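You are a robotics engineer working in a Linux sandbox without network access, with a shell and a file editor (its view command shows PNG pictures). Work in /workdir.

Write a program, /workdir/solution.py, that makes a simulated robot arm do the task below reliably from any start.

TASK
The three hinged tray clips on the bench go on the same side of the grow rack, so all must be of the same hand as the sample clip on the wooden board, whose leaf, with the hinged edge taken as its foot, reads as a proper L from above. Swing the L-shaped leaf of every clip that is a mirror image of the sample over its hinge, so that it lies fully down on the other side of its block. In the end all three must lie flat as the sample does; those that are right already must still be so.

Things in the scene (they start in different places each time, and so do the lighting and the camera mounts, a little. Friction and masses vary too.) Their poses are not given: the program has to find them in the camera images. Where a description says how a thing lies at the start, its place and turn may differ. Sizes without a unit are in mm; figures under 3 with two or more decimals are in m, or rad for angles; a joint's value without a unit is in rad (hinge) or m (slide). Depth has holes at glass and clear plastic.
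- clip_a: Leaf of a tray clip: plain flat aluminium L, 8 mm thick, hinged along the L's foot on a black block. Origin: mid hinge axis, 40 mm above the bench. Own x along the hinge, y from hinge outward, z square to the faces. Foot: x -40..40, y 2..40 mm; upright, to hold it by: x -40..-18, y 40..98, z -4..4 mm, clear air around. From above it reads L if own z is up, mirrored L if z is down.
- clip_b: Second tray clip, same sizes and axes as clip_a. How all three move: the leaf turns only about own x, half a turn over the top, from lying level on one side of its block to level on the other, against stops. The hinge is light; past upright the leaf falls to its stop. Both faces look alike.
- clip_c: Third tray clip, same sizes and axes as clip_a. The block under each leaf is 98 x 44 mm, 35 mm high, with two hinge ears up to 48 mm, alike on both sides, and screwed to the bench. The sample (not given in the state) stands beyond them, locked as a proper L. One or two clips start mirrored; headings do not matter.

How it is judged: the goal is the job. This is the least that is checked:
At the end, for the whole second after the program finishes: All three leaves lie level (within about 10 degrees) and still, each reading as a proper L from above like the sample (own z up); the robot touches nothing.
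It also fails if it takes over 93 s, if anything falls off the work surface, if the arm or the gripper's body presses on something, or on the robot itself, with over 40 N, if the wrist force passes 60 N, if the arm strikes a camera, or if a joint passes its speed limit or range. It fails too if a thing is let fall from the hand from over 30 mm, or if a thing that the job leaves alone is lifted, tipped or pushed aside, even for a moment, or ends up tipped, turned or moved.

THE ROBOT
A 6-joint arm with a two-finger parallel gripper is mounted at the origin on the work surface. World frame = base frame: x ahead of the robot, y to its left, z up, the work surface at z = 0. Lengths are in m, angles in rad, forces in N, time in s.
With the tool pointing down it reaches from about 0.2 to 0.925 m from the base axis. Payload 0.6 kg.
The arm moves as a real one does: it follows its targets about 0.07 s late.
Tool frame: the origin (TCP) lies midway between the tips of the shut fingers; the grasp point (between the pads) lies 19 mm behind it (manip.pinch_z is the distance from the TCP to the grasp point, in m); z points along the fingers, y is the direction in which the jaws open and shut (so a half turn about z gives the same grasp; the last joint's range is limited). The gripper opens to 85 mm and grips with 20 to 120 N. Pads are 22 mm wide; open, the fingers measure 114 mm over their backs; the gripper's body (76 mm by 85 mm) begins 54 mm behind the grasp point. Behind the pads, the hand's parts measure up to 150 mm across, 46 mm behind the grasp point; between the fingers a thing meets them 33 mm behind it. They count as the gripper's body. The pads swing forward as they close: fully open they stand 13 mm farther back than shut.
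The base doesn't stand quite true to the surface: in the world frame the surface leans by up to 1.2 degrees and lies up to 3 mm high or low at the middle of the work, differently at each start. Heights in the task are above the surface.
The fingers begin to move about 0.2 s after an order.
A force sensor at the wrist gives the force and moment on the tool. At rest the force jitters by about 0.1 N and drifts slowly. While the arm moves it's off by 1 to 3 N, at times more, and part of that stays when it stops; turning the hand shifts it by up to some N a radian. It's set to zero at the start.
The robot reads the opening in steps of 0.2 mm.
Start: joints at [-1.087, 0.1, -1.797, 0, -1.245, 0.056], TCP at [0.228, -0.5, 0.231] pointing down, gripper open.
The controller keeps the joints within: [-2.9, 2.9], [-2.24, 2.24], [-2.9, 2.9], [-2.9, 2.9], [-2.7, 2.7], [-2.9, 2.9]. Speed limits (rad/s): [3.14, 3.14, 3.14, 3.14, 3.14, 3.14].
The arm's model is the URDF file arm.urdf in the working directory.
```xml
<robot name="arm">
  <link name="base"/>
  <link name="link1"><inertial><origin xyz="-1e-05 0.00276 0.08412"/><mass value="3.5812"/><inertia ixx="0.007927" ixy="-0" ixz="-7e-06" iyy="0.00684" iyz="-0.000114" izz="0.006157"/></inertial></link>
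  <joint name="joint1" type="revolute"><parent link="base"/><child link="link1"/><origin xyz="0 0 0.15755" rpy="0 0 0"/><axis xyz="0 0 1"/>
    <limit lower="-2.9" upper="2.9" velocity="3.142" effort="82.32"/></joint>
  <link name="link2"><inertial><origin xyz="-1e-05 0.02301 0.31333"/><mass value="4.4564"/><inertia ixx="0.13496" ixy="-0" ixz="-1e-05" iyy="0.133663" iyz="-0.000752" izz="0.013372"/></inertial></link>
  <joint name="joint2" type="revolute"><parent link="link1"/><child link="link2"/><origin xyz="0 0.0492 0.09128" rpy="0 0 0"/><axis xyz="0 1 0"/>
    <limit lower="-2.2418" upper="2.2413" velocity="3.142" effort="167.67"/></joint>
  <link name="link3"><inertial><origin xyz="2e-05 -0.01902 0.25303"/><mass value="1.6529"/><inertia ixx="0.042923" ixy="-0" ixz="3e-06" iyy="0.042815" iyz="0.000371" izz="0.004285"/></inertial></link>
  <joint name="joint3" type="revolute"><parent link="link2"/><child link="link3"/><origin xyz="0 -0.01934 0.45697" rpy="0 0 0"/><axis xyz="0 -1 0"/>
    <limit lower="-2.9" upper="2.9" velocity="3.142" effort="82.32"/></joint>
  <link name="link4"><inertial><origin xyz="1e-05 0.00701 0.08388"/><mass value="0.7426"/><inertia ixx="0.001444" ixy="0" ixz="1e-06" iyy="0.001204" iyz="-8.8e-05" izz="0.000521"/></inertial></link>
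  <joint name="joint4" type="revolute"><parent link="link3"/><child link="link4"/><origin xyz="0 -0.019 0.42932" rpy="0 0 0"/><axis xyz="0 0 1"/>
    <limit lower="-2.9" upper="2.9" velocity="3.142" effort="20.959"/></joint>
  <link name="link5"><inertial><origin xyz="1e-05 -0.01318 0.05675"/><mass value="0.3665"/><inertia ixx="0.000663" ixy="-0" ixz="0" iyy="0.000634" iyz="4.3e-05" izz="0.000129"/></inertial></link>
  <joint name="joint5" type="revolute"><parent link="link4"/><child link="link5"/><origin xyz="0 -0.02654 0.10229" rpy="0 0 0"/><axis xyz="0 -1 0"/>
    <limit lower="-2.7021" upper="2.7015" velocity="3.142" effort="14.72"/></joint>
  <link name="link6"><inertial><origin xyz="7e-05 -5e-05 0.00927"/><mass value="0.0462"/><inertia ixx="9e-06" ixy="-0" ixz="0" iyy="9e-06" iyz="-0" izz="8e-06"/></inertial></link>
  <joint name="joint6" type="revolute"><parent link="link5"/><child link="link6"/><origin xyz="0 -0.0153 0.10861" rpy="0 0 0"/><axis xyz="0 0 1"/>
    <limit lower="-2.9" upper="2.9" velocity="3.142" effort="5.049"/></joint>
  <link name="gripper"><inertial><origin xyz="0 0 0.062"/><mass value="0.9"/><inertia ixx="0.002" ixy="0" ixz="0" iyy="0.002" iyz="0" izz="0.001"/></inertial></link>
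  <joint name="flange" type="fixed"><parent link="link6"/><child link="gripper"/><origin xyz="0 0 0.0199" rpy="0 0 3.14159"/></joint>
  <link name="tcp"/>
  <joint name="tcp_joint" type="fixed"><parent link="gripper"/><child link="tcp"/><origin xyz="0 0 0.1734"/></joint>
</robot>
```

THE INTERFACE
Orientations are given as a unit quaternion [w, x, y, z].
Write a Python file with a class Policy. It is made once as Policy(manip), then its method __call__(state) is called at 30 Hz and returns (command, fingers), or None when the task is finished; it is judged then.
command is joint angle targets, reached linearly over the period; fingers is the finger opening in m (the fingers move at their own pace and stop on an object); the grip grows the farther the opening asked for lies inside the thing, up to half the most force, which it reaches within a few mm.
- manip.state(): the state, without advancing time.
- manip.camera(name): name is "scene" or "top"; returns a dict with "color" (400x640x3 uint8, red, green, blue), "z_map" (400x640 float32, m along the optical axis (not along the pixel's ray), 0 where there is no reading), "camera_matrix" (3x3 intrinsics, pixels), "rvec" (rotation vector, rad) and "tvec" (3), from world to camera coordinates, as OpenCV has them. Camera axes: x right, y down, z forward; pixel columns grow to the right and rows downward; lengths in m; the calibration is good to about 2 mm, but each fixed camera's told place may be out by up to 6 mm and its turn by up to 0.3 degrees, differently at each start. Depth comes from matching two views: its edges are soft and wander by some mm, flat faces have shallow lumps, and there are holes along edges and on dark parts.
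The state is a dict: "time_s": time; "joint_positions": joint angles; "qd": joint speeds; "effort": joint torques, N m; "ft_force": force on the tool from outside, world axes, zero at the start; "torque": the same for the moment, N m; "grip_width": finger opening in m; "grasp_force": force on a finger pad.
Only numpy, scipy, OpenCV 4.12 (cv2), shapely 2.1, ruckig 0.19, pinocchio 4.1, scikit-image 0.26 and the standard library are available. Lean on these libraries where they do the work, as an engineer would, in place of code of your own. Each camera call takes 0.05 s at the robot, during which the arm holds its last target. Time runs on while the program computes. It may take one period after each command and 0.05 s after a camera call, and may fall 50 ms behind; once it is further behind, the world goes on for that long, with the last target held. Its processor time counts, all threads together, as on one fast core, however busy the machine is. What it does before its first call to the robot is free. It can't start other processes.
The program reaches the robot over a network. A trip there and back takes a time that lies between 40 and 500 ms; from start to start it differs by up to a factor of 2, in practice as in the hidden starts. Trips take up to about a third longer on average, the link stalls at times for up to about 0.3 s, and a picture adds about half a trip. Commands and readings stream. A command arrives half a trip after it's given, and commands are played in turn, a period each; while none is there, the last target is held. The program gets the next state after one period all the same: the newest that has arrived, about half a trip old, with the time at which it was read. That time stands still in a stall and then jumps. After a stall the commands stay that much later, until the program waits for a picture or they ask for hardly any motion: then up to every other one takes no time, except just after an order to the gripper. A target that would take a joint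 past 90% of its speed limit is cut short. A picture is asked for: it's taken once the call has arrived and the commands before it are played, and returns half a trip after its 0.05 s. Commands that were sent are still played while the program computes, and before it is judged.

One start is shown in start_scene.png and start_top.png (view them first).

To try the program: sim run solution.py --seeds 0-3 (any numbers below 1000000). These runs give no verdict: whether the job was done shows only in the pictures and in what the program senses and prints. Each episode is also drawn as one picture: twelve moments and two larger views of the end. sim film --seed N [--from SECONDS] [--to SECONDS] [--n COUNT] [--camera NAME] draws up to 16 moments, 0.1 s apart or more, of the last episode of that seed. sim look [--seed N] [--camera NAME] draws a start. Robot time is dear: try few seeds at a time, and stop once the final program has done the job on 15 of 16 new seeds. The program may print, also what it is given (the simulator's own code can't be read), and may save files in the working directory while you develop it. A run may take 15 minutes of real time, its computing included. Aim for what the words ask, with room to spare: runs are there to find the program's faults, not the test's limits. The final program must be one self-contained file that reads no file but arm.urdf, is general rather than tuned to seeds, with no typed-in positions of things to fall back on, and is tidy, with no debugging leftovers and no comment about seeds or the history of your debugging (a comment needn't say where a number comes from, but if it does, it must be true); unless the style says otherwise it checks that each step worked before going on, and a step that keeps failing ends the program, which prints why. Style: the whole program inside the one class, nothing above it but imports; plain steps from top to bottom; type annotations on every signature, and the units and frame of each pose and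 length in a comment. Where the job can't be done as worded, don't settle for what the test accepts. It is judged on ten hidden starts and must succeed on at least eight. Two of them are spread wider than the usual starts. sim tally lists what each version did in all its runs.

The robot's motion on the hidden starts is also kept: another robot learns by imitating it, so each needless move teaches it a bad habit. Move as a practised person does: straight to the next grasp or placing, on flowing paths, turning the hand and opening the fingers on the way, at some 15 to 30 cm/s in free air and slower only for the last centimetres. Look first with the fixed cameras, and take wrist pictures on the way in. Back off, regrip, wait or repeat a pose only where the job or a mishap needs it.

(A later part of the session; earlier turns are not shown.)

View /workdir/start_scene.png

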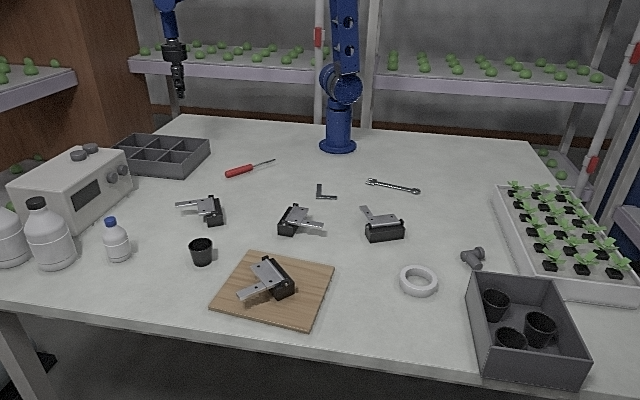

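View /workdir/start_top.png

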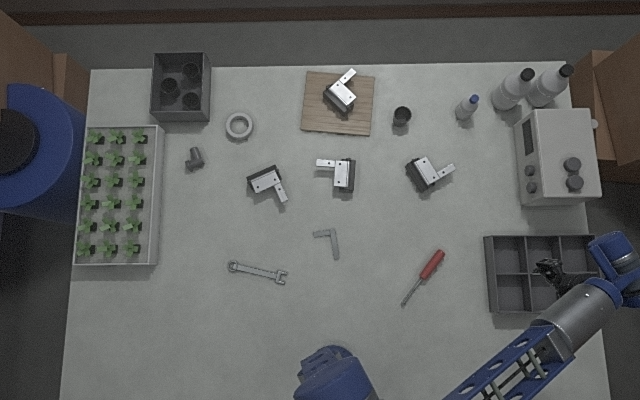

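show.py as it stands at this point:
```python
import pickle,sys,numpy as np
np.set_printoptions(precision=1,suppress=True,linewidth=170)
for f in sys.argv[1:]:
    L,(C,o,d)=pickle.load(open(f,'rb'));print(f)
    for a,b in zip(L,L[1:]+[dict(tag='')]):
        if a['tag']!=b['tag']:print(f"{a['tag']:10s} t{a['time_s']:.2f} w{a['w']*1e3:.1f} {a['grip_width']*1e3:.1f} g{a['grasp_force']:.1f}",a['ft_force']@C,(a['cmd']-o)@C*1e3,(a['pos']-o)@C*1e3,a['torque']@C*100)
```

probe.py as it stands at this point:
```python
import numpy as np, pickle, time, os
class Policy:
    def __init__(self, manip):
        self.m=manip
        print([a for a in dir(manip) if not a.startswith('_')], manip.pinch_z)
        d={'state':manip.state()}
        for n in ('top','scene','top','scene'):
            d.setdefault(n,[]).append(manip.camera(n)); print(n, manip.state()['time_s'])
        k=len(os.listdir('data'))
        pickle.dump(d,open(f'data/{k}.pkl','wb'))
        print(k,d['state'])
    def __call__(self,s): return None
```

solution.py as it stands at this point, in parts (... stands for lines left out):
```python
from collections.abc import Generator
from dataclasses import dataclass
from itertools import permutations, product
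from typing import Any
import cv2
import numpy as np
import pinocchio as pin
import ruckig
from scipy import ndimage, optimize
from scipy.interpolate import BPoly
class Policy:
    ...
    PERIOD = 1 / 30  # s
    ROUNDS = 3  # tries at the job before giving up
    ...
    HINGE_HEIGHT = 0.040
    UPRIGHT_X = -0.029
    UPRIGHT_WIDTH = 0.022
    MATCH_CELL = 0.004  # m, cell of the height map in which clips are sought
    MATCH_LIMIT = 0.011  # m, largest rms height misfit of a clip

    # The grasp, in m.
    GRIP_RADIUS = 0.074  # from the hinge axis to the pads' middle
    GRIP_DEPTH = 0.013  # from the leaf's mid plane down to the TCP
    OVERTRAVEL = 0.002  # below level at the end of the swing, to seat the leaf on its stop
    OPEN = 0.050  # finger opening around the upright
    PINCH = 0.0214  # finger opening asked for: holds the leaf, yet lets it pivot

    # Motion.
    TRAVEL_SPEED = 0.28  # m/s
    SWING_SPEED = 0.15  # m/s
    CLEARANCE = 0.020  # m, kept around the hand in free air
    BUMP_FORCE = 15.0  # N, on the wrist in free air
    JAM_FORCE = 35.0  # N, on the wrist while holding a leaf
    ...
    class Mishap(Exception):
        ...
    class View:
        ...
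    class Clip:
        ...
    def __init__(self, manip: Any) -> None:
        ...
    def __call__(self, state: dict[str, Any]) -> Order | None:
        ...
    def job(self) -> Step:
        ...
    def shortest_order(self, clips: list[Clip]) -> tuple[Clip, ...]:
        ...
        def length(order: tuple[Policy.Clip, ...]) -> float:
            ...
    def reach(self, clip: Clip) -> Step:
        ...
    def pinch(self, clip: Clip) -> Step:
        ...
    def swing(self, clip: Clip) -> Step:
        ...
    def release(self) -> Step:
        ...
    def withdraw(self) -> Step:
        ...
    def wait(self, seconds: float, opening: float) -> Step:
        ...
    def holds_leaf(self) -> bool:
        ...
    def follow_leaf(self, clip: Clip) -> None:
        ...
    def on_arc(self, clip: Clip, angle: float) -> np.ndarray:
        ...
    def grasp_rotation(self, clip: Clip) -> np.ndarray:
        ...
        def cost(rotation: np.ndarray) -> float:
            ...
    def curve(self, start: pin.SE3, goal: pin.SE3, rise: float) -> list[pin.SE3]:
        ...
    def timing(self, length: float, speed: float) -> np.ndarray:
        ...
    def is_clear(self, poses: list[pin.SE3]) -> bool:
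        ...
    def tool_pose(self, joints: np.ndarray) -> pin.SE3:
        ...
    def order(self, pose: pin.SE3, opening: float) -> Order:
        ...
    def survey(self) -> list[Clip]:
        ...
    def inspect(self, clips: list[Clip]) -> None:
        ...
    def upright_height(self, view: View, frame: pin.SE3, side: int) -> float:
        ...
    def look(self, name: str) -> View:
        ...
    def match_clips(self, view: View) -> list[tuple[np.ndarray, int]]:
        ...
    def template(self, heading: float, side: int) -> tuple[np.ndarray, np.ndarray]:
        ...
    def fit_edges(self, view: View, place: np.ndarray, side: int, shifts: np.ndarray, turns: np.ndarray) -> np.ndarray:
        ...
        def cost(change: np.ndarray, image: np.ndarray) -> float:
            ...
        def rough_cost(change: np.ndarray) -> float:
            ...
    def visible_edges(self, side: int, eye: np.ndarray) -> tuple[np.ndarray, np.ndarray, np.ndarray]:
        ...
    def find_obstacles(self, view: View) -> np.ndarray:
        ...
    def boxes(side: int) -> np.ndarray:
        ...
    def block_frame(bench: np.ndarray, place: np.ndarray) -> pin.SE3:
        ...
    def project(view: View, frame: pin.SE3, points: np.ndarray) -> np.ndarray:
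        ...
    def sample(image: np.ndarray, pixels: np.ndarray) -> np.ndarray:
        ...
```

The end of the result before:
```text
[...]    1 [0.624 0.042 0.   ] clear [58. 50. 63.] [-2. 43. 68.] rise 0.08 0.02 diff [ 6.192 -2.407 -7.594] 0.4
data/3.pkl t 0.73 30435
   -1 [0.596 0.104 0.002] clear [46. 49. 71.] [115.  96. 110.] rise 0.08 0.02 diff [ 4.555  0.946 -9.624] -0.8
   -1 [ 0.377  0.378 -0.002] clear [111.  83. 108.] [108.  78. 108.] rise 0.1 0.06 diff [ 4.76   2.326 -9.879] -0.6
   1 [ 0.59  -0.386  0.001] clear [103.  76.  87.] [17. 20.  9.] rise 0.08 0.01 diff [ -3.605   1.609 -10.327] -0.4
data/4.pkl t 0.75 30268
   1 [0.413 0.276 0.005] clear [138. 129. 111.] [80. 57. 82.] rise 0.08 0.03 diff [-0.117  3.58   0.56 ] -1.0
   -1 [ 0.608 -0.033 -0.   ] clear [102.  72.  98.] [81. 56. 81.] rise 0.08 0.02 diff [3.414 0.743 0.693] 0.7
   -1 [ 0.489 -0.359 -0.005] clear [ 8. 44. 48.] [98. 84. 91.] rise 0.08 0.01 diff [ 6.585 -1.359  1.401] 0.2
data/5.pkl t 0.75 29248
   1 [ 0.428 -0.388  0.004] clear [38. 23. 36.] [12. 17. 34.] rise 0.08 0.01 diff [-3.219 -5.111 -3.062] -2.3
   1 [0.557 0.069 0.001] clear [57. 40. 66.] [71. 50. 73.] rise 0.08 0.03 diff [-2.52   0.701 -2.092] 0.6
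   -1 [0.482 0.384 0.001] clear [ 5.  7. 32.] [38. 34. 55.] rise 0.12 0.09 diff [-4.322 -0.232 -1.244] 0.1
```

```bash
cd /workdir; cat > tight.py <<'E'
import pickle,glob,time,sys,numpy as np,pinocchio as pin,cv2
from scipy import ndimage
from solution import Policy
class M:
    def __init__(s,d):s.d=d
    def state(s):return s.d['state']
    def camera(s,n):return s.d[n][0]
import itertools
tiles=[]
for f in sorted(glob.glob(sys.argv[1])):
    d=pickle.load(open(f,'rb'));P=Policy(M(d));clips=P.survey();V=P.look('top');H=ndimage.median_filter(V.height,3)
    for c in clips:
        F=c.seen['top'];l=(V.points-F.translation)@F.rotation;l=l[(abs(l[:,0]+.029)<.1)&(abs(l[:,1])<.15)]
        im=np.zeros((300,200,3),np.uint8)
        for p in l[np.argsort(l[:,2])]:
            col=cv2.applyColorMap(np.uint8([[np.clip(p[2]/.07*255,0,255)]]),cv2.COLORMAP_TURBO)[0,0].tolist()
            cv2.circle(im,(int(p[0]*1e3+129),int(150-p[1]*1e3)),2,col,-1)
        for y in(76,224):cv2.rectangle(im,(60,y-11),(140,y+11),(255,255,255));cv2.rectangle(im,(25,y-20),(175,y+20),(200,200,200))
        cv2.putText(im,f[5:-4],(3,15),0,.5,(255,255,255));tiles.append(cv2.copyMakeBorder(im,2,2,2,2,0))
while len(tiles)%9:tiles.append(tiles[0]*0)
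cv2.imwrite('a.png',np.vstack([np.hstack(tiles[i:i+9]) for i in range(0,len(tiles),9)]))
E
python tight.py 'data/*.pkl'
```

View /workdir/a.png

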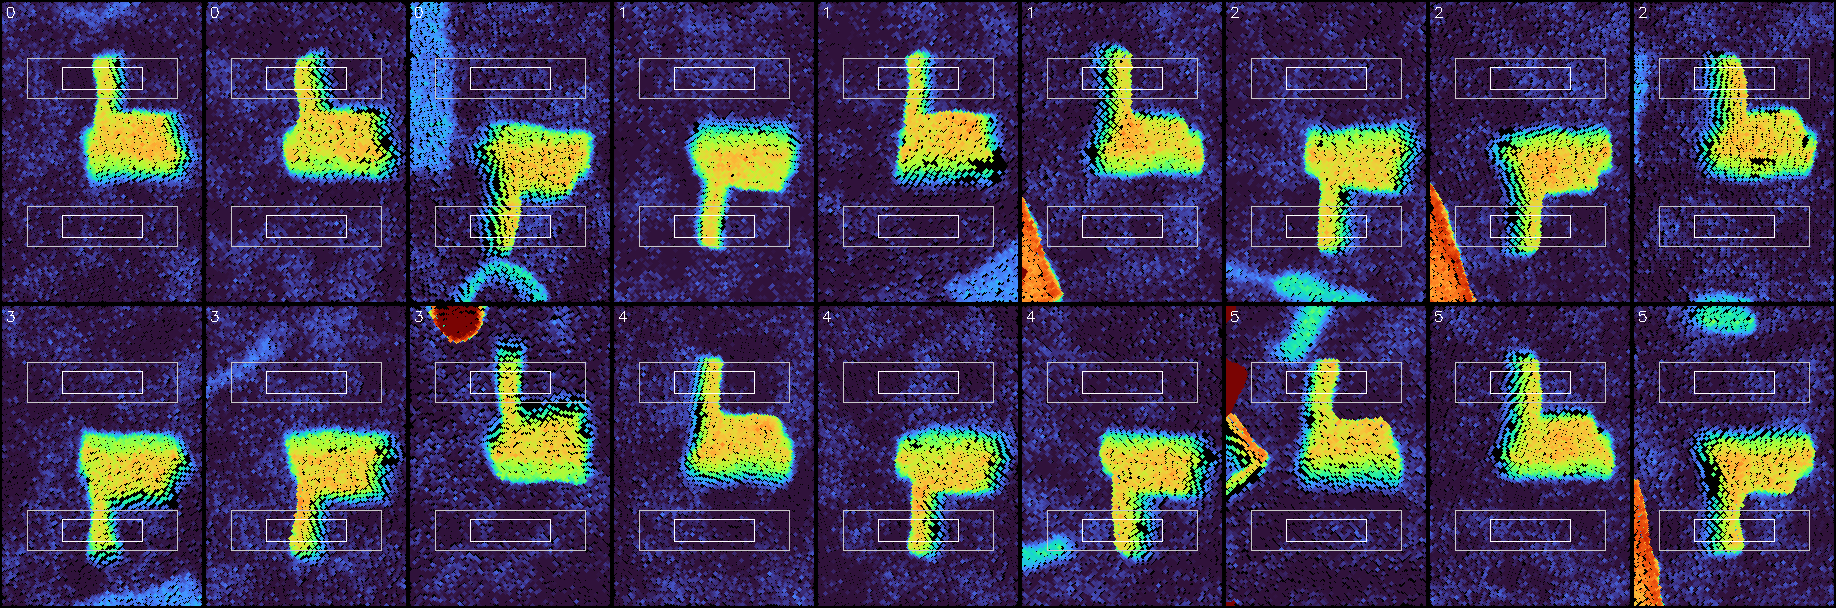

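```bash
cd /workdir; sed -i 's/GRIP_RADIUS = 0.074/GRIP_RADIUS = 0.072/' solution.py; mkdir -p logs; cat > wrap.txt <<'E'

import pickle
_P=Policy
class Policy(_P):
    def __init__(s,manip):
        s.pics={};s.log=[];s.tag='';s.clip=None;s.F=None
        class W:
            def state(_):return manip.state()
            def camera(_,n):
                c=manip.camera(n);s.pics.setdefault(n,[]).append(c);return c
        super().__init__(W());s.pics['state']=s.state
    def reach(s,c,*a):s.tag='reach';s.F=c.frame.homogeneous.copy();return super().reach(c,*a)
    def pinch(s,c,*a):s.tag='pinch';return super().pinch(c,*a)
    def swing(s,c,*a):s.tag='swing';return super().swing(c,*a)
    def release(s,*a):s.tag='release';return super().release(*a)
    def withdraw(s):s.tag='withdraw';return super().withdraw()
    def upright_height(s,*a):
        h=super().upright_height(*a);s.hs=getattr(s,'hs',[])+[round(h*1e3)];return h
    def __call__(s,st):
        r=super().__call__(st)
        if r is None:
            k=f"{abs(np.ravel(s.pics['top'][0]['tvec'])[0])*1e6:.0f}";print('log',k,getattr(s,'hs',0))
            pickle.dump(s.log,open(f'logs/{k}.pkl','wb'));pickle.dump(s.pics,open(f'data/r{k}.pkl','wb'));return r
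        s.log.append(dict(st,tag=s.tag,F=s.F,w=r[1],q=r[0],cmd=s.tool_pose(r[0]).translation,pos=s.tool_pose(st['joint_positions']).translation));return r
E
cat > show.py <<'E'
import pickle,sys,glob,os,numpy as np,matplotlib
E
python -c "import matplotlib" ; cat > show.py <<'E'
import pickle,sys,numpy as np
np.set_printoptions(precision=1,suppress=True,linewidth=170)
for f in sys.argv[2:]:
    L=pickle.load(open(f,'rb'));print(f)
    for i,(a,b) in enumerate(zip(L,L[1:]+[dict(tag='')])):
        C,o=a['F'][:3,:3],a['F'][:3,3]
        if a['tag']!=b['tag'] or (i%int(sys.argv[1])==0 and a['tag']!='reach'):print(f"{a['tag']:8s} t{a['time_s']:.2f} {a['grip_width']*1e3:.1f} g{a['grasp_force']:.0f}",a['ft_force']@C,(a['cmd']-o)@C*1e3,(a['pos']-o)@C*1e3)
E
cat solution.py wrap.txt > dev.py; sim run dev.py --seeds 1-3; python show.py 6 logs/*
```

```text
seed 1: ran (20.06 s, 0.88 s of it while the program computed)
  peaks (forces smoothed over 0.04 s; joint_speed as a share of its limit): {'wrist_N': 33.59, 'joint_speed': 0.24}
  printed:
    Mishap: the leaf jammed.
    Done: all three leaves lie as a proper L.
    log 32857 [56, 91, 187, 529, 42, 42, -1, 1, -5, 0, 45, 43, 44, 42, 7, -1, 43, 38, 0, -1, 45, 56, -1, 0]
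seed 2: ran (17.32 s, 0.93 s of it while the program computed)
  peaks (forces smoothed over 0.04 s; joint_speed as a share of its limit): {'wrist_N': 28.17, 'joint_speed': 0.56}
  printed:
    Done: all three leaves lie as a proper L.
    log 49376 [43, 42, 15, -1, 44, 77, -2, 494, 42, 41, -2, 3]
seed 3: ran (31.29 s, 0.89 s of it while the program computed)
  peaks (forces smoothed over 0.04 s; joint_speed as a share of its limit): {'wrist_N': 36.05, 'joint_speed': 0.18}
  printed:
    Mishap: the leaf jammed.
    Mishap: the leaf jammed.
    Mishap: the leaf jammed.
    Giving up after 3 tries: no proper L on the blocks at [[0.597, 0.105], [0.377, 0.378]] (m, world).
    log 12499 [-1, 514, 42, 40, -1, 0, 42, 41, 37, 43, 1, -6, -1, 492, 41, 43, -2, 1, 41, 44, 40, 44, 2, -3, -1, 480, 43, 41, -3, 2, 40, 43, 40, 45, -1, -4]
seed 1 drawn, picture: /workdir/pics/film_11_1.png
seed 2 drawn, picture: /workdir/pics/film_11_2.png
seed 3 drawn, picture: /workdir/pics/film_11_3.png
3 run
logs/12499.pkl
reach    t5.22 50.1 g0 [-1.7 -0.7 -0.5] [-29. -72.  27.] [-28.5 -70.7  42.4]
pinch    t5.28 50.1 g0 [-0.4 -0.  -1.7] [-29. -72.  27.] [-28.1 -71.   36.4]
pinch    t5.49 50.1 g0 [-0.3 -0.1 -0.7] [-29. -72.  27.] [-28.6 -71.7  27.9]
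pinch    t5.67 50.1 g0 [-0.1 -0.1 -0.3] [-29. -72.  27.] [-28.9 -72.1  27.6]
pinch    t5.89 26.8 g0 [ 0.1  0.2 -0.5] [-29. -72.  27.] [-29.1 -72.   27.2]
pinch    t5.92 22.3 g3 [3.9 1.6 0.2] [-29. -72.  27.] [-29.  -72.   27.2]
swing    t6.07 21.8 g17 [2.2 1.3 2. ] [-28.9 -72.   28.1] [-28.9 -72.1  27.2]
swing    t6.28 21.8 g17 [2.3 1.1 2.1] [-28.9 -71.   39. ] [-28.9 -72.1  27.2]
swing    t6.45 21.8 g17 [ 2.6 -0.6 -0.9] [-28.9 -62.6  62.5] [-28.9 -72.   27.3]
swing    t6.67 21.8 g17 [ 5.2 -2.5 -4.9] [-29.  -43.1  84.7] [-29.  -71.   38.6]
swing    t6.87 21.8 g17 [ 3.4 -2.1 -5.4] [-29.  -16.3  97.1] [-28.9 -62.2  63.9]
swing    t7.08 21.8 g16 [ 2.8 -2.8 -3.4] [-28.8  13.3  97.8] [-28.7 -41.2  87.4]
swing    t7.22 21.8 g16 [ 3.6 -3.2 -2. ] [-28.6  40.7  86.4] [-28.4 -21.8  97.8]
swing    t7.44 21.8 g19 [ 1.5 -3.1  8.4] [-28.2  61.2  65. ] [-28.    7.  102.3]
swing    t7.68 21.8 g22 [-2.7  8.  28.5] [-27.8  70.7  40.4] [-27.6  35.3  95. ]
swing    t7.89 21.8 g24 [ 1.9 23.6 28.9] [-27.7  70.7  40.4] [-27.2  64.1  71.4]
swing    t8.06 21.8 g25 [ 7.8 28.4 16.5] [-27.7  61.2  65. ] [-27.   79.3  46.4]
swing    t8.28 21.8 g26 [ 8.5 19.1  3.8] [-27.7  40.7  86.4] [-26.8  83.   35.7]
swing    t8.46 21.8 g25 [ 4.2  2.9 -3. ] [-27.7  13.3  97.8] [-26.8  70.3  58.4]
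swing    t8.69 21.8 g21 [  9.4  -9.4 -24. ] [-27.7 -16.3  97.1] [-27.3  41.7  84.5]
swing    t8.86 21.8 g20 [  7.4   0.3 -17.4] [-27.7 -43.1  84.7] [-27.7  22.9  93.4]
swing    t9.07 21.8 g22 [ 3.9  6.2 -6. ] [-27.7 -62.6  62.5] [-28.1  -7.4  95.7]
swing    t9.26 21.8 g26 [-0.1  9.   2. ] [-27.7 -71.   39. ] [-28.4 -32.9  87.4]
swing    t9.47 21.8 g24 [-2.6  4.2  4.6] [-27.7 -72.   28.1] [-28.6 -58.   66.4]
swing    t9.65 21.8 g21 [-3.1  1.4  3.7] [-27.7 -72.   27. ] [-28.7 -69.9  44.6]
swing    t9.89 21.8 g21 [-4.8 -2.2  3.5] [-27.7 -72.   27. ] [-28.7 -73.5  29.1]
swing    t10.08 21.8 g21 [-5.2 -2.   3.8] [-27.7 -72.   27. ] [-28.7 -73.6  28.2]
swing    t10.22 32.5 g0 [-0.4  0.4 -0.5] [-27.7 -72.   27. ] [-28.2 -72.6  27.5]
withdraw t10.29 43.6 g0 [-0.8  0.  -0.1] [-27.7 -72.   27.1] [-27.9 -72.1  27. ]
withdraw t10.46 50.1 g0 [-0.6  0.7 -0.5] [-27.7 -72.1  31.6] [-27.6 -71.8  26.9]
withdraw t10.67 50.1 g0 [-0.4  0.4 -0.5] [-27.5 -72.4  50.2] [-27.5 -71.8  26.9]
withdraw t10.86 50.1 g0 [ 0.5  0.1 -1. ] [-27.2 -73.   79.4] [-28.  -70.7  30. ]
withdraw t11.08 50.1 g0 [ 0.7  0.8 -2. ] [-27.  -73.5 107.5] [-27.4 -72.   53.7]
withdraw t11.25 50.1 g0 [ 0.6  1.2 -0.6] [-26.8 -73.8 123.5] [-26.8 -73.   79.5]
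withdraw t11.48 50.1 g0 [-0.2  1.8 -1.3] [-26.8 -73.9 126.6] [-26.9 -72.9 105.8]
withdraw t11.51 50.1 g0 [ 0.5  0.3 -0.5] [-26.8 -73.9 126.6] [-26.8 -73.1 108.8]
reach    t13.78 50.1 g0 [-1.2  0.2  0.9] [-29. -72.  27.] [-29.1 -71.8  39.2]
pinch    t13.86 50.1 g0 [-1.1  0.4 -1.1] [-29. -72.  27.] [-29.2 -71.7  32.9]
pinch    t14.06 50.1 g0 [-0.2  1.2 -0.2] [-29. -72.  27.] [-28.9 -72.2  27.7]
pinch    t14.22 50.1 g0 [-0.   0.4 -0.4] [-29. -72.  27.] [-28.9 -72.2  27.3]
pinch    t14.45 28.0 g0 [-0.   0.5 -0.6] [-29. -72.  27.] [-29.  -72.1  27.3]
swing    t14.59 21.8 g16 [-3.   1.1  4.5] [-29.7 -72.   29. ] [-30.  -72.2  27.3]
swing    t14.86 21.8 g16 [-3.2  1.1  4.2] [-29.9 -70.3  42.3] [-30.  -72.2  27.3]
swing    t14.93 21.8 g16 [-3.1  1.2  4.1] [-30.  -60.1  66.7] [-30.  -72.2  27.3]
swing    t15.25 21.8 g16 [-1.5 -2.9 -3.4] [-30.1 -39.   87.5] [-30.1 -71.6  35.8]
swing    t15.45 21.8 g16 [-0.4 -3.1 -3.2] [-30.2 -11.4  98.1] [-30.2 -69.7  45.5]
swing    t15.65 21.8 g16 [-0.  -4.8 -1.8] [-30.1  18.2  96.7] [-30.  -57.2  71.9]
swing    t15.85 21.8 g15 [-2.  -2.9 -2.2] [-29.9  44.7  83.4] [-29.8 -34.8  92.1]
swing    t16.04 21.8 g17 [-3.  -3.   3.1] [-29.6  63.6  60.8] [-29.4  -8.4 101.6]
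swing    t16.23 21.8 g20 [-3.8 -3.  16.9] [-29.2  71.3  37. ] [-29.   18.5 101.1]
swing    t16.46 21.8 g23 [-4.8 16.6 31.4] [-28.9  72.   26.1] [-28.5  50.1  86.3]
swing    t16.64 21.8 g24 [ 1.1 27.3 23. ] [-28.9  71.3  37. ] [-28.2  73.2  60.9]
swing    t16.83 21.8 g25 [ 7.8 29.  10.5] [-28.9  63.6  60.8] [-28.2  84.8  34.9]
swing    t17.02 21.8 g26 [ 7.5 28.8  7.7] [-28.9  44.7  83.4] [-28.2  87.1  24.2]
swing    t17.26 21.8 g26 [ 2.3 13.3 -1.7] [-28.9  18.2  96.7] [-27.9  82.7  38.1]
swing    t17.45 21.8 g24 [-0.8 -0.6 -7.9] [-28.9 -11.4  98.1] [-27.9  66.5  64. ]
swing    t17.65 21.8 g21 [  4.5  -9.1 -24.8] [-28.9 -39.   87.5] [-28.5  40.6  85.4]
swing    t17.83 21.8 g20 [  5.    2.1 -16.5] [-28.9 -60.1  66.7] [-29.   19.3  94.4]
swing    t18.04 21.8 g22 [-1.6  6.5 -6. ] [-28.9 -70.3  42.3] [-29.4 -10.3  95.4]
swing    t18.25 21.8 g24 [-2.3  6.9  1. ] [-28.9 -72.   29. ] [-29.6 -38.8  84.2]
swing    t18.44 21.8 g22 [-3.2  5.1  3.4] [-28.9 -72.   27. ] [-29.8 -59.8  64.4]
swing    t18.65 21.8 g21 [-4.4  1.   3.3] [-28.9 -72.   27. ] [-30.  -71.2  40.4]
swing    t18.86 21.8 g20 [-5.5 -0.4  3.1] [-28.9 -72.   27. ] [-29.9 -73.3  29.5]
swing    t19.01 21.8 g20 [-6.1 -0.3  3.2] [-28.9 -72.   27. ] [-29.9 -73.4  28.9]
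withdraw t19.06 21.8 g20 [-6.2 -0.4  3.3] [-28.9 -72.   27. ] [-29.9 -73.4  28.9]
withdraw t19.24 43.6 g0 [-0.4  0.2  0.2] [-28.9 -72.1  30.1] [-28.6 -73.2  28.3]
withdraw t19.43 50.1 g0 [-0.5  0.3 -0. ] [-28.7 -72.4  46.1] [-28.5 -72.4  27.4]
withdraw t19.63 50.1 g0 [-0.3 -0.2 -0.2] [-28.4 -72.9  74.2] [-28.6 -72.   27.2]
withdraw t19.82 50.1 g0 [-1.  -1.  -1.1] [-28.2 -73.4 103.4] [-29.2 -70.8  32.7]
withdraw t20.06 50.1 g0 [ 0.4  0.6 -1.2] [-28.  -73.8 122. ] [-28.4 -72.3  61.2]
withdraw t20.25 50.1 g0 [-1.  -0.4 -0.5] [-28.  -73.9 126.5] [-27.9 -73.3  91. ]
withdraw t20.32 50.1 g0 [ 0.7  1.4 -1. ] [-28.  -73.9 126.6] [-27.8 -73.6 100.5]
reach    t22.54 50.1 g0 [ 0.  -0.3  0.8] [-29. -72.  27.] [-29.  -71.9  43.6]
pinch    t22.62 50.1 g0 [-0.2 -0.  -0.1] [-29. -72.  27.] [-29.1 -71.7  36.1]
pinch    t22.80 50.1 g0 [-0.2  0.2 -0.7] [-29. -72.  27.] [-29.1 -71.8  27.6]
pinch    t22.98 50.1 g0 [ 0.2  0.1 -0.2] [-29. -72.  27.] [-28.9 -72.1  27.2]
pinch    t23.22 35.5 g0 [ 0.2 -0.1 -0.4] [-29. -72.  27.] [-28.9 -72.1  27.2]
pinch    t23.28 25.5 g0 [ 0.3 -0.1 -0.4] [-29. -72.  27.] [-28.9 -72.1  27.1]
swing    t23.42 21.8 g16 [-3.3  0.5  4.6] [-29.8 -72.   27.6] [-30.1 -72.2  27.2]
swing    t23.60 21.8 g16 [-3.2  0.7  4.5] [-30.  -71.4  36.1] [-30.1 -72.2  27.2]
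swing    t23.81 21.8 g16 [-2.8 -1.  -0.6] [-30.1 -64.9  58.3] [-30.1 -72.1  27.3]
swing    t24.02 21.8 g17 [ 2.1 -5.9 -4. ] [-30.2 -47.   81.6] [-30.3 -71.4  36.4]
swing    t24.22 21.8 g16 [ 0.2 -3.7 -3.5] [-30.3 -21.1  95.9] [-30.2 -64.4  60.1]
swing    t24.41 21.8 g15 [-0.4 -2.7 -2.1] [-30.1   8.4  98.5] [-30.  -47.   83.2]
swing    t24.62 21.8 g16 [-0.5 -4.1  2.4] [-29.9  36.5  89.1] [-29.7 -20.4  98.7]
swing    t24.82 21.8 g19 [-1.3 -3.1  9.3] [-29.5  58.4  69.1] [-29.3   7.7 102.6]
swing    t25.02 21.8 g22 [-3.9  6.9 28.3] [-29.1  69.9  44.1] [-28.8  35.5  95.4]
swing    t25.22 21.8 g23 [-0.2 22.3 26.8] [-28.9  71.3  37. ] [-28.4  63.5  73.5]
swing    t25.43 21.8 g25 [ 5.1 30.1 15.6] [-28.9  63.6  60.8] [-28.3  82.   42.7]
swing    t25.62 21.8 g26 [ 3.6 19.   4.7] [-28.9  44.7  83.4] [-28.1  84.6  34.7]
swing    t25.78 21.8 g25 [0.4 7.3 0.1] [-28.9  18.2  96.7] [-28.   74.5  54.1]
swing    t26.02 21.8 g21 [  3.2  -9.  -23.5] [-28.9 -11.4  98.1] [-28.4  44.8  83. ]
swing    t26.18 21.8 g20 [  5.7  -2.1 -19.4] [-28.9 -39.   87.5] [-28.9  26.8  92.2]
swing    t26.43 21.8 g21 [-0.4  4.6 -7.6] [-28.9 -60.1  66.7] [-29.4  -6.7  96. ]
swing    t26.56 21.8 g23 [-2.8  9.  -0.9] [-28.9 -70.3  42.3] [-29.6 -25.7  91. ]
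swing    t26.78 21.8 g23 [-3.7  5.1  2.2] [-28.9 -72.   29. ] [-29.9 -53.3  72.1]
swing    t27.02 21.8 g21 [-5.5  1.2  2.9] [-28.9 -72.   27. ] [-30.1 -69.8  44.7]
swing    t27.19 21.8 g20 [-6.  -0.6  2.5] [-28.9 -72.   27. ] [-30.  -73.   31.5]
swing    t27.42 21.8 g20 [-6.3  0.1  3.1] [-28.9 -72.   27. ] [-30.  -73.3  29. ]
swing    t27.58 33.7 g0 [-0.1 -0.2 -1.2] [-28.9 -72.   27. ] [-28.9 -73.6  28.8]
withdraw t27.62 38.7 g0 [-0.3 -0.4 -0.7] [-28.9 -72.   27. ] [-28.7 -73.4  28.6]
withdraw t27.79 50.1 g0 [-0.6  0.2 -0.4] [-28.9 -72.1  30.1] [-28.5 -72.6  27.7]
withdraw t28.02 50.1 g0 [-0.7  0.1 -0.3] [-28.7 -72.4  46.1] [-28.6 -72.1  27.2]
withdraw t28.22 50.1 g0 [-0.4 -0.  -1.2] [-28.5 -72.9  74.2] [-29.1 -71.1  28.5]
withdraw t28.42 50.1 g0 [ 0.5 -0.6  0.1] [-28.2 -73.4 103.4] [-28.9 -71.4  44.6]
withdraw t28.60 50.1 g0 [-0.3 -0.2 -1.6] [-28.  -73.8 122. ] [-28.2 -72.8  71.6]
withdraw t28.82 50.1 g0 [ 0.2  0.7 -0.8] [-28.  -73.9 126.5] [-27.8 -73.6 103.9]
withdraw t28.88 50.1 g0 [ 1.2  0.1 -0.9] [-28.  -73.9 126.6] [-27.7 -73.8 111.8]
logs/32857.pkl
reach    t5.45 50.1 g0 [ 0.   0.2 -0.7] [-29. -72.  27.] [-28.  -72.4  33.5]
pinch    t5.65 50.1 g0 [ 0.6  0.1 -0.3] [-29. -72.  27.] [-28.8 -72.3  27.8]
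pinch    t5.85 50.1 g0 [0.7 0.2 0.1] [-29. -72.  27.] [-29.1 -72.1  27.7]
pinch    t6.05 28.0 g5 [-9.9  0.9  0.8] [-29.2 -72.   27. ] [-29.8 -72.2  27.4]
swing    t6.25 21.8 g15 [-7.1 -1.2 -1.1] [-32.1 -72.   29. ] [-33.  -72.1  28.6]
swing    t6.42 21.8 g15 [-3.  -1.2 -0.5] [-32.8 -70.3  42.3] [-33.1 -72.1  28.3]
swing    t6.65 21.8 g15 [-5.  -1.9 -3.1] [-33.  -60.1  66.7] [-33.  -71.9  31.9]
swing    t6.84 21.8 g15 [-3.7 -4.4 -4.3] [-33.  -39.   87.5] [-33.  -68.4  50.8]
swing    t7.04 21.8 g16 [-2.  -5.9 -0.7] [-33.  -11.4  98.1] [-33.  -54.3  76.7]
swing    t7.25 21.8 g18 [ 1.2 -7.2  5.3] [-33.   18.2  96.7] [-33.  -30.4  95.9]
swing    t7.44 21.8 g21 [ 5.6 -7.2 17.2] [-33.   44.7  83.4] [-33.   -3.4 103.8]
swing    t7.64 21.8 g24 [13.3  2.2 29. ] [-33.1  63.6  60.8] [-33.1  27.4 100.5]
swing    t7.84 21.8 g24 [15.  14.2 27.8] [-33.1  69.9  44.1] [-32.9  58.2  83. ]
swing    t8.05 21.8 g24 [10.8 24.  16.2] [-33.1  58.4  69.1] [-32.4  80.   53.8]
swing    t8.26 21.8 g24 [ 2.2 12.5  3.5] [-33.1  36.5  89.1] [-31.9  77.5  55.3]
swing    t8.41 21.8 g22 [-0.6  3.5 -0.2] [-33.1   8.4  98.5] [-32.   60.2  74.2]
swing    t8.65 21.8 g21 [ -4.9   1.1 -16.9] [-33.1 -21.1  95.9] [-32.1  24.6  92.4]
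swing    t8.85 21.8 g20 [ -7.7   7.7 -16.3] [-33.1 -47.   81.6] [-32.2  -3.4  95.1]
swing    t9.03 21.8 g20 [ -4.7   9.9 -10.3] [-33.1 -64.9  58.3] [-32.4 -26.9  89.8]
swing    t9.24 21.8 g19 [-2.5  7.4 -1.8] [-33.1 -71.4  36.1] [-32.7 -52.3  72.3]
swing    t9.43 21.8 g19 [-0.7  5.2  1.6] [-33.1 -72.   27.6] [-32.9 -66.7  49.8]
swing    t9.65 21.8 g19 [0.4 4.8 2.3] [-33.1 -72.   27. ] [-33.1 -71.6  31.8]
swing    t9.85 21.8 g19 [1.5 4.4 2.9] [-33.1 -72.   27. ] [-33.1 -72.1  28.1]
swing    t10.04 32.5 g0 [-0.2 -0.1  0.4] [-33.1 -72.   27. ] [-33.5 -73.8  27.5]
swing    t10.15 48.6 g0 [0.2 0.2 0.5] [-33.1 -72.   27. ] [-33.2 -74.2  27.2]
withdraw t10.25 50.1 g0 [0.1 0.3 0.2] [-33.1 -72.   27.2] [-33.2 -74.2  27.1]
withdraw t10.43 50.1 g0 [0.1 0.1 0.5] [-33.  -72.   33.5] [-33.  -74.1  27. ]
withdraw t10.62 50.1 g0 [-0.6  0.2 -1. ] [-32.6 -72.   54.7] [-32.5 -73.1  27.1]
withdraw t10.85 50.1 g0 [ 1.6 -1.   0.4] [-32.1 -72.   85.5] [-31.8 -71.8  41.1]
withdraw t11.05 50.1 g0 [1.6 0.5 1.3] [-31.6 -72.  114.4] [-32.3 -72.1  70.7]
withdraw t11.25 50.1 g0 [-0.4 -0.5  0.7] [-31.3 -71.9 130.3] [-32.1 -72.1 102.6]
withdraw t11.43 50.1 g0 [ 0.8  1.  -0.6] [-31.2 -71.9 133.4] [-31.8 -72.1 124.4]
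withdraw t11.47 50.1 g0 [-0.4  0.3 -0.3] [-31.2 -71.9 133.4] [-31.7 -72.1 127. ]
reach    t13.49 50.1 g0 [ 1.3  0.6 -0.2] [-29. -72.  27.] [-28.6 -71.7  31.8]
pinch    t13.52 50.1 g0 [ 0.3  0.2 -0.5] [-29. -72.  27.] [-28.6 -71.7  30.5]
pinch    t13.70 50.1 g0 [ 0.4  0.1 -0.3] [-29. -72.  27.] [-29.1 -72.   27.3]
pinch    t13.92 46.4 g0 [ 0.4 -0.2 -0.2] [-29. -72.  27.] [-29.2 -72.   27.3]
pinch    t14.08 22.3 g0 [ 0.5 -0.1  0. ] [-29.1 -72.   27. ] [-29.1 -72.   27.2]
swing    t14.11 21.8 g14 [0.9 0.1 1. ] [-29.1 -72.   27. ] [-29.1 -72.   27.2]
swing    t14.32 21.8 g15 [0.8 0.3 1.2] [-29.1 -71.9  30.1] [-29.1 -72.   27.2]
swing    t14.52 21.8 g15 [-0.3 -0.7  0.5] [-29.1 -69.4  46. ] [-29.1 -72.   27.3]
swing    t14.72 21.8 g15 [-3.3 -1.7 -3. ] [-29.1 -57.2  70.7] [-29.  -71.7  34.7]
swing    t14.91 21.8 g15 [-2.5 -1.7 -2. ] [-29.  -34.8  90.1] [-29.  -65.8  57.7]
swing    t15.10 21.8 g16 [ 0.5 -3.6  0. ] [-29.   -6.4  98.7] [-28.9 -49.8  81.6]
swing    t15.31 21.8 g18 [ 3.1 -7.4  4.6] [-28.9  23.   95.2] [-28.9 -25.2  98.3]
swing    t15.49 21.8 g21 [ 6.2 -5.1 15.4] [-28.9  48.5  80.2] [-28.9   0.7 104.4]
swing    t15.71 21.8 g23 [13.3  4.3 25.4] [-29.   65.7  56.5] [-29.   34.3  98.6]
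swing    t15.91 21.8 g23 [13.  16.5 23.4] [-28.9  71.7  34.1] [-28.8  63.4  79.2]
swing    t16.12 21.8 g24 [ 9.6 25.7 13.9] [-28.6  72.   25.6] [-28.3  82.5  50. ]
swing    t16.25 21.8 g24 [ 6.3 26.   9.6] [-28.4  72.   25. ] [-28.1  86.7  35.3]
release  t16.32 21.8 g24 [ 4.4 26.3  9.2] [-28.4  72.   25. ] [-28.1  87.4  31. ]
release  t16.52 21.8 g24 [ 4.2 27.2  8.1] [-28.4  72.   25. ] [-28.   87.8  27.3]
release  t16.65 21.8 g24 [ 4.1 26.9  8.2] [-28.4  72.   25. ] [-28.   87.8  27.3]
withdraw t16.72 28.8 g0 [ 0.1 -0.8 -0.3] [-28.3  72.   25.1] [-28.7  81.8  26.7]
withdraw t16.92 50.1 g0 [-0.1  0.2  0.2] [-28.3  72.   29.6] [-27.8  73.3  25.9]
withdraw t17.08 50.1 g0 [ 0.4  0.4 -0.2] [-27.9  72.   48.6] [-27.9  71.5  25.7]
withdraw t17.31 50.1 g0 [-0.4  0.4 -1.8] [-27.4  72.   79.1] [-27.2  71.5  36.2]
withdraw t17.51 50.1 g0 [-0.1  0.4 -1.1] [-26.9  72.  109.7] [-27.5  71.3  64.1]
withdraw t17.72 50.1 g0 [-0.4 -1.3  0.3] [-26.6  72.  128.7] [-27.8  71.2  96.7]
withdraw t17.90 50.1 g0 [-0.1 -0.7  0.5] [-26.5  72.  133.2] [-26.6  71.9 117.5]
withdraw t17.97 50.1 g0 [-0.2 -0.4  0.1] [-26.5  72.  133.3] [-26.9  71.8 124.5]
logs/49376.pkl
reach    t3.60 50.1 g0 [ 0.3 -0.8  0.1] [-29. -72.  27.] [-29.5 -72.   36.1]
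pinch    t3.69 50.1 g0 [ 0.5 -0.9  0.2] [-29. -72.  27.] [-29.3 -72.   30.4]
pinch    t3.88 50.1 g0 [-0.2 -0.6  0.5] [-29. -72.  27.] [-28.9 -71.8  27.4]
pinch    t4.08 49.4 g0 [ 0.2 -0.5  0.4] [-29. -72.  27.] [-28.8 -71.8  27.4]
pinch    t4.22 29.3 g0 [ 0.  -0.5  0.4] [-29. -72.  27.] [-28.9 -71.9  27.3]
swing    t4.29 21.8 g8 [ 3.8 -2.3 -0.4] [-28. -72.  27.] [-26.2 -71.8  27.9]
swing    t4.48 21.6 g14 [ 6.4 -0.6 -0.7] [-26.7 -71.9  30.1] [-26.3 -71.8  27.9]
swing    t4.68 21.6 g14 [3.3 0.2 0.3] [-26.4 -69.4  46. ] [-26.2 -71.8  27.7]
swing    t4.73 21.6 g14 [ 3.8  1.1 -0.3] [-26.3 -57.2  70.7] [-26.3 -71.9  27.9]
swing    t5.08 21.6 g14 [ 6.4  1.6 -5.9] [-26.3 -34.8  90.1] [-26.4 -70.8  40.5]
swing    t5.28 21.6 g14 [ 4.6 -0.4 -4. ] [-26.4  -6.4  98.7] [-26.5 -62.1  64.2]
swing    t5.49 21.6 g17 [ 2.5 -4.4 -2.3] [-26.6  23.   95.2] [-26.7 -40.7  86.9]
swing    t5.69 21.6 g21 [ 0.5 -5.   1.6] [-26.8  48.5  80.2] [-26.9 -12.7  98.5]
swing    t5.86 21.8 g23 [-1.4 -6.   8.1] [-27.   65.7  56.5] [-27.1  12.7  99.3]
swing    t6.09 21.8 g24 [-4.8  0.1 11.1] [-27.2  71.7  34.1] [-27.4  47.   86.5]
swing    t6.28 21.8 g24 [-5.9  8.5 11.6] [-27.4  72.   25.6] [-27.5  69.1  66.2]
swing    t6.41 21.8 g24 [-6.7 14.1 10.7] [-27.4  72.   25. ] [-27.5  78.3  50.8]
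release  t6.49 21.8 g24 [-6.9 17.7 10.1] [-27.4  72.   25. ] [-27.5  81.9  41.9]
release  t6.69 21.8 g25 [-6.8 20.6  7.4] [-27.4  72.   25. ] [-27.5  84.8  31. ]
release  t6.89 21.8 g25 [-6.3 20.5  8. ] [-27.4  72.   25. ] [-27.5  85.   29.9]
release  t6.96 21.8 g25 [-6.5 20.5  7.9] [-27.4  72.   25. ] [-27.5  85.   29.9]
reach    t10.64 50.1 g0 [-0.9  0.6 -1.8] [-29. -72.  27.] [-29.1 -71.6  42.4]
pinch    t10.72 50.1 g0 [-0.8 -0.3 -0.5] [-29. -72.  27.] [-28.9 -71.7  34.4]
pinch    t10.94 50.1 g0 [ 0.2  0.1 -0.1] [-29. -72.  27.] [-28.9 -71.6  27.7]
pinch    t11.16 47.6 g0 [0.  0.2 0.1] [-29. -72.  27.] [-29.  -71.6  27.6]
pinch    t11.28 29.3 g1 [-0.5 -0.1  0.6] [-29. -72.  27.] [-29.  -71.6  27.4]
swing    t11.37 21.8 g13 [10.  -0.2  9. ] [-27.6 -72.   27.1] [-25.4 -71.6  27.1]
swing    t11.55 21.8 g14 [11.2 -0.1 12.5] [-26.  -71.8  31.7] [-25.4 -71.6  27. ]
swing    t11.77 21.6 g14 [2.5 1.6 1.4] [-25.5 -68.2  49.9] [-25.2 -71.6  27.3]
swing    t11.97 21.6 g13 [-2.5  3.4 -3.1] [-25.3 -54.   74.6] [-25.2 -71.3  35.5]
swing    t12.18 21.6 g14 [-2.   2.1 -5.4] [-25.2 -30.3  92.3] [-25.3 -64.6  59.7]
swing    t12.38 21.6 g15 [-1.5 -2.1 -3.5] [-25.4  -1.5  99. ] [-25.5 -46.6  83.2]
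swing    t12.57 21.6 g19 [-0.8 -4.2  0.4] [-25.6  27.6  93.5] [-25.8 -20.2  97.8]
swing    t12.77 21.6 g23 [ 2.  -4.  10.2] [-25.9  52.   76.8] [-26.2   9.  101.4]
swing    t12.96 21.6 g23 [ 4.4  2.  12.7] [-26.3  67.4  52.2] [-26.6  38.9  94.3]
swing    t13.12 21.6 g22 [ 3.9  8.5 14.6] [-26.7  71.9  31.6] [-26.9  62.1  80. ]
swing    t13.36 21.6 g21 [ 3.9 20.  11.8] [-27.1  72.   25.2] [-27.3  83.5  52.7]
swing    t13.46 21.6 g21 [ 4.2 24.3 11.8] [-27.2  72.   25. ] [-27.4  87.7  42.8]
release  t13.54 21.6 g22 [ 4.  25.   9.8] [-27.2  72.   25. ] [-27.4  89.3  37.5]
release  t13.78 21.6 g22 [ 4.2 26.4  9.2] [-27.2  72.   25. ] [-27.4  90.3  33.6]
release  t13.90 21.6 g22 [ 4.3 26.3  9.1] [-27.2  72.   25. ] [-27.4  90.3  33.6]
withdraw t13.95 25.3 g0 [-1.6 -0.  -0. ] [-27.2  72.   25.1] [-26.9  86.8  32.2]
withdraw t14.15 49.8 g0 [-0.3  0.7  0.3] [-27.3  72.   29.6] [-26.5  73.9  25.5]
withdraw t14.38 50.1 g0 [-0.   0.5 -0.4] [-27.6  71.9  48.1] [-27.6  71.6  25.4]
withdraw t14.55 50.1 g0 [ 0.1 -0.9 -1.3] [-28.1  71.9  77.1] [-26.5  70.8  32.6]
withdraw t14.76 50.1 g0 [-0.5 -0.5  0.2] [-28.5  71.9 105.2] [-28.2  71.5  57.2]
withdraw t14.97 50.1 g0 [ 1.2 -1.4  1.2] [-28.8  71.9 121.2] [-28.8  71.5  88.6]
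withdraw t15.17 50.1 g0 [-0.4 -0.8 -0.1] [-28.9  71.9 124.2] [-29.2  71.9 113.7]
withdraw t15.19 50.1 g0 [-1.4 -0.4 -0.3] [-28.9  71.9 124.2] [-29.2  71.9 115.9]
Traceback (most recent call last):
  File "<string>", line 1, in <module>
    import matplotlib
ModuleNotFoundError: No module named 'matplotlib'
```

```bash
cd /workdir; cat > expw.txt <<'E'

import pickle
_P=Policy
class Policy(_P):
    def job(s):
        clips=s.survey();c=min([c for c in clips if c.side<0],key=lambda c:abs(c.frame.translation[1]))
        yield from s.reach(c);yield from s.pinch(c)
        for _ in range(15):
            s.follow_leaf(c);yield s.order(pin.SE3(s.tool_pose(s.joints).rotation,s.on_arc(c,0)),s.PINCH)
        R0=s.tool_pose(s.joints).rotation;sg=1;out=[]
        def pose(a,r,d,tilt,dz=0):
            R=pin.exp3(c.frame.rotation[:,0]*np.radians(tilt)*sg*(1-2*a/np.pi))@R0
            return pin.SE3(R,c.frame.act(np.array([-.029,-sg*r*np.cos(a),.04+r*np.sin(a)+dz]))+R[:,2]*d)
        def meas():return np.r_[c.frame.actInv(s.tool_pose(s.state['joint_positions']).translation)[1:]*[sg*1e3,1e3],(s.state['ft_force']@c.frame.rotation)[1:]*[sg,1],s.state['grasp_force']].round(0).astype(int).tolist()
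        for r,d,w,tilt,grow in TR:
            yield from s.wait(.4,.04);A=s.tool_pose(s.joints);B=pose(0,r,d,tilt)
            for u in np.linspace(0,1,28):yield s.order(pin.SE3.Interpolate(A,B,u*u*(3-2*u)),.04)
            yield from s.wait(.9,w);print('TRIAL',r,d,w,tilt,grow,meas());tr=[]
            G=lambda a:r+grow*(1-np.cos(a))/2
            for i,a in enumerate(s.timing(np.pi*r,.12)/r):
                if s.holds_leaf():s.follow_leaf(c)
                yield s.order(pose(a,G(a),d,tilt),w)
                if i%9==8:tr.append(meas())
            yield from s.wait(.6,w);print('  ',*tr[2:],'END',meas());tr=[]
            for i,dz in enumerate(np.linspace(0,.016,48)):
                yield s.order(pose(np.pi,G(np.pi),d,tilt,-dz),w)
                if i%8==7:tr.append(meas())
            yield from s.wait(.3,w);print('   push',*tr[1:],meas());sg=-sg
        yield from s.wait(.5,.04)
TR=[(.072,.013,.0218,0,0),(.085,.010,.0214,0,0),(.085,.010,.0218,0,0),(.078,.008,.0217,0,.01),(.080,.012,.0216,25,0),(.080,.012,.0216,40,0),(.060,.008,.0216,0,0),(.09,.012,.0216,0,0),(.072,.018,.0216,0,0),(.085,.014,.0216,25,.005)]
E
cat solution.py expw.txt > exp.py; sim run exp.py --seeds 3
```

```text
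seed 3: stopped at 46.28 s: the program stopped with an error, or used up its computing time (46.28 s, 0.89 s of it while the program computed)
  peaks (forces smoothed over 0.04 s; joint_speed as a share of its limit): {'wrist_N': 38.2, 'joint_speed': 0.47}
  printed:
    Traceback (most recent call last):
      File "/workdir/exp.py", line 94, in __call__
        return next(self.orders, None)
      File "/workdir/exp.py", line 490, in job
        yield s.order(pose(a,G(a),d,tilt),w)
              ~~~~~~~^^^^^^^^^^^^^^^^^^^^^^^
      File "/workdir/exp.py", line 285, in order
        raise self.Mishap("the path leaves the arm's reach")
    program.Policy.Mishap: the path leaves the arm's reach
    TRIAL 0.072 0.013 0.0218 0 0 [-72, 26, 1, 1, 10]
       [-66, 56, 1, -3, 10] [-43, 85, -1, -6, 10] [-11, 99, -1, -3, 8] [18, 99, 1, 7, 9] [51, 82, 10, 15, 13] [75, 47, 20, 10, 15] END [81, 26, 21, 6, 15]
       push [81, 25, 21, 6, 15] [82, 21, 22, 5, 15] [82, 18, 22, 4, 15] [82, 16, 21, 3, 15] [82, 13, 22, 3, 15] [82, 10, 21, 2, 15]
    TRIAL 0.085 0.01 0.0214 0 0 [-85, 30, 0, 1, 16]
       [-82, 54, 2, -4, 16] [-66, 85, -3, -1, 14] [-37, 108, -5, 5, 14] [2, 117, -1, 6, 13] [39, 110, 1, 4, 14] [69, 89, 4, 5, 14] [86, 64, 7, 4, 14] END [93, 34, 9, 2, 14]
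       push [93, 33, 10, 2, 14] [94, 30, 10, 1, 14] [94, 28, 9, 1, 14] [94, 25, 10, 2, 15] [94, 25, 6, 13, 15] [94, 24, -1, 25, 16]
    TRIAL 0.085 0.01 0.0218 0 0 [-85, 30, 0, 0, 9]
       [-78, 65, -1, -3, 8] [-59, 93, -2, 1, 7] [-32, 111, -4, 5, 6] [5, 117, -1, 7, 6] [37, 109, 2, 9, 7] [67, 87, 6, 9, 8] [87, 53, 10, 3, 9] END [92, 29, 10, 1, 10]
       push [92, 27, 11, 1, 10] [92, 24, 10, 1, 10] [92, 22, 10, 1, 10] [92, 20, 12, 9, 11] [91, 19, 11, 18, 12] [90, 17, 11, 21, 14]
    TRIAL 0.078 0.008 0.0217 0 0.01 [-78, 32, -1, 0, 10]
       [-73, 61, 3, -6, 10] [-53, 92, 1, -4, 8] [-23, 111, -2, 0, 7] [15, 115, -1, 3, 8] [52, 103, 2, 3, 8] [80, 77, 5, 5, 7] END [96, 35, 10, 2, 8]
       push [96, 34, 11, 1, 8] [96, 31, 11, 1, 8] [96, 28, 11, 1, 8] [96, 26, 11, 1, 8] [96, 23, 12, 0, 8] [96, 21, 8, 8, 9]
    TRIAL 0.08 0.012 0.0216 25 0 [-75, 29, 0, -1, 13]
       [-70, 59, 2, -4, 13] [-53, 86, 1, -5, 11] [-28, 105, 0, -3, 10] [10, 111, -1, 5, 11] [41, 100, 9, 20, 14] [65, 75, 20, 18, 16] END [80, 28, 23, 5, 19]
       push [80, 27, 22, 4, 19] [80, 24, 22, 4, 19] [80, 21, 22, 3, 19] [80, 18, 21, 3, 19] [80, 16, 26, 12, 20] [79, 15, 29, 23, 21]
    TRIAL 0.08 0.012 0.0216 40 0 [-72, 31, 1, -1, 14]
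seed 3 drawn, picture: /workdir/pics/film_12_3.png
1 run
```

```bash
cd /workdir; cat > probe.py <<'E'
import numpy as np, pickle
class Policy:
    def __init__(self, manip):
        d={'state':manip.state()}
        for n in ('top','scene'): d[n]=[manip.camera(n)]
        k=f"{abs(np.ravel(d['top'][0]['tvec'])[0])*1e6:.0f}"
        pickle.dump(d,open(f'data/p{k}.pkl','wb'));print(k)
    def __call__(self,s): return None
E
sim run probe.py --seeds 10-33 | grep -v -e peaks -e printed | paste - - | awk '{print $2,$NF}' | tr '\n' ' '
cat > cl.py <<'E'
import pickle,glob,time,sys,numpy as np,pinocchio as pin,cv2
from solution import Policy
np.set_printoptions(precision=3,suppress=True,linewidth=170)
class M:
    def __init__(s,d):s.d=d
    def state(s):return s.d['state']
    def camera(s,n):return s.d[n][0]
D=[]
for f in sorted(glob.glob('data/p*.pkl')+glob.glob('data/?.pkl')):
    P=Policy(M(pickle.load(open(f,'rb'))));clips=P.survey();s=[c.side for c in clips];P.inspect(clips);assert s==[c.side for c in clips] and s.count(-1) in(1,2)
    for c in clips:
        F=c.seen['top'];l=(P.obstacles-F.translation)@F.rotation
        own=((abs(l[:,0])<.07)&(abs(l[:,1])<.06)&(l[:,2]<.056))|((abs(l[:,0]+.029)<.032)&(l[:,1]*c.side>0)&(abs(l[:,1])<.110)&(l[:,2]<.056))
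        l=l[~own];parts=np.array([[0.04,0.012, 0.0], [0.072,0.020, 0.05], [0.043, 0.038, 0.073]]);g=[]
        for p in ([-.029,-.083,.03],[-.029,.094,.025]):
            d=l-p;g.append((np.c_[abs(d[:,:2]),-d[:,2]][:,None]-parts*[1,1,-1]).max(2).min(0)*1e3)
        dd=c.seen['top'].actInv(c.seen['scene']);D.append(np.r_[dd.translation*1e3,np.degrees(pin.log3(dd.rotation)[2])])
        if np.min(g)<15:print(f,c.side,c.frame.translation,*[x.round() for x in g])
D=np.array(D);print(D.std(0),abs(D).max(0),np.sort(abs(D[:,3]))[-10:])
E
python cl.py
```

```text
10: 18708 11: 9105 12: 40011 13: 16326 14: 9323 15: 5211 16: 32341 17: 19256 18: 9781 19: 12320 20: 63986 21: 83092 22: 10250 23: 6248 24: 22815 25: 329 26: 5226 27: 16005 28: 20069 29: 27231 30: 129 31: 46390 32: 21653 33: 7754 run run data/2.pkl -1 [0.476 0.392 0.005] [27. 14. 37.] [47. 46. 64.]
data/3.pkl 1 [ 0.59  -0.386  0.001] [110.  82. 107.] [10.  6.  4.]
data/5.pkl 1 [ 0.428 -0.388  0.004] [45. 34. 40.] [ 1. 30. 41.]
data/p10250.pkl -1 [ 0.513  0.143 -0.002] [ 9. 30. 53.] [60. 54. 71.]
data/p10250.pkl 1 [ 0.416  0.281 -0.001] [18. 27. 50.] [ 8. 58. 55.]
data/p129.pkl -1 [ 0.629 -0.014 -0.   ] [16. 57. 47.] [ 8. 24. 47.]
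data/p16005.pkl 1 [ 0.418 -0.28  -0.005] [ 5. 50. 73.] [146. 138. 120.]
data/p16005.pkl -1 [0.399 0.319 0.001] [14. 64. 87.] [58. 43. 43.]
data/p16005.pkl 1 [0.65  0.07  0.002] [86. 55. 83.] [ 5. 46. 36.]
data/p16326.pkl 1 [0.456 0.123 0.001] [-8. 30. 53.] [142. 134. 116.]
data/p16326.pkl 1 [0.418 0.267 0.002] [143. 111. 124.] [ 9. 25. 48.]
data/p19256.pkl 1 [ 0.418 -0.383 -0.007] [-11.  22.  45.] [37. 44. 67.]
data/p20069.pkl 1 [0.594 0.243 0.002] [ 3. 52. 75.] [138. 106. 121.]
data/p21653.pkl 1 [ 0.366 -0.374  0.001] [-12.  24.  43.] [61. 47. 70.]
data/p22815.pkl -1 [ 0.593 -0.17  -0.003] [12. 38. 61.] [46. 28. 54.]
data/p32341.pkl 1 [ 0.501 -0.106 -0.   ] [89. 81. 71.] [-5. 22. 45.]
data/p32341.pkl -1 [ 0.448 -0.203  0.001] [69. 53. 75.] [-9. 24. 47.]
data/p329.pkl -1 [ 0.357 -0.285  0.002] [ 5. 53. 61.] [130. 122. 104.]
data/p5226.pkl 1 [ 0.562 -0.372 -0.   ] [116.  84. 103.] [ 4. 53. 56.]
data/p6248.pkl 1 [ 0.393 -0.38   0.003] [-12.  27.  50.] [39. 45. 68.]
data/p6248.pkl 1 [ 0.6   -0.06   0.001] [128. 120. 123.] [ 6. 41. 57.]
data/p7754.pkl -1 [ 0.507  0.337 -0.001] [57. 35. 48.] [ 5. 43. 66.]
data/p7754.pkl -1 [ 0.442 -0.306  0.003] [ 3. 46. 57.] [68. 60. 55.]
data/p83092.pkl -1 [ 0.65  -0.076 -0.   ] [13. 39. 42.] [78. 51. 75.]
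data/p9105.pkl 1 [ 0.59  -0.4    0.003] [93. 62. 68.] [ 6. 11. 31.]
data/p9323.pkl 1 [ 0.568  0.335 -0.   ] [54. 41. 54.] [ 5. 34. 49.]
data/p9781.pkl 1 [0.647 0.003 0.001] [12. 27. 50.] [58. 46. 59.]
[5.35  5.915 5.428 1.08 ] [12.285 13.791 13.291  3.249] [1.844 2.024 2.12  2.174 2.261 2.271 2.271 2.283 2.694 3.249]
```

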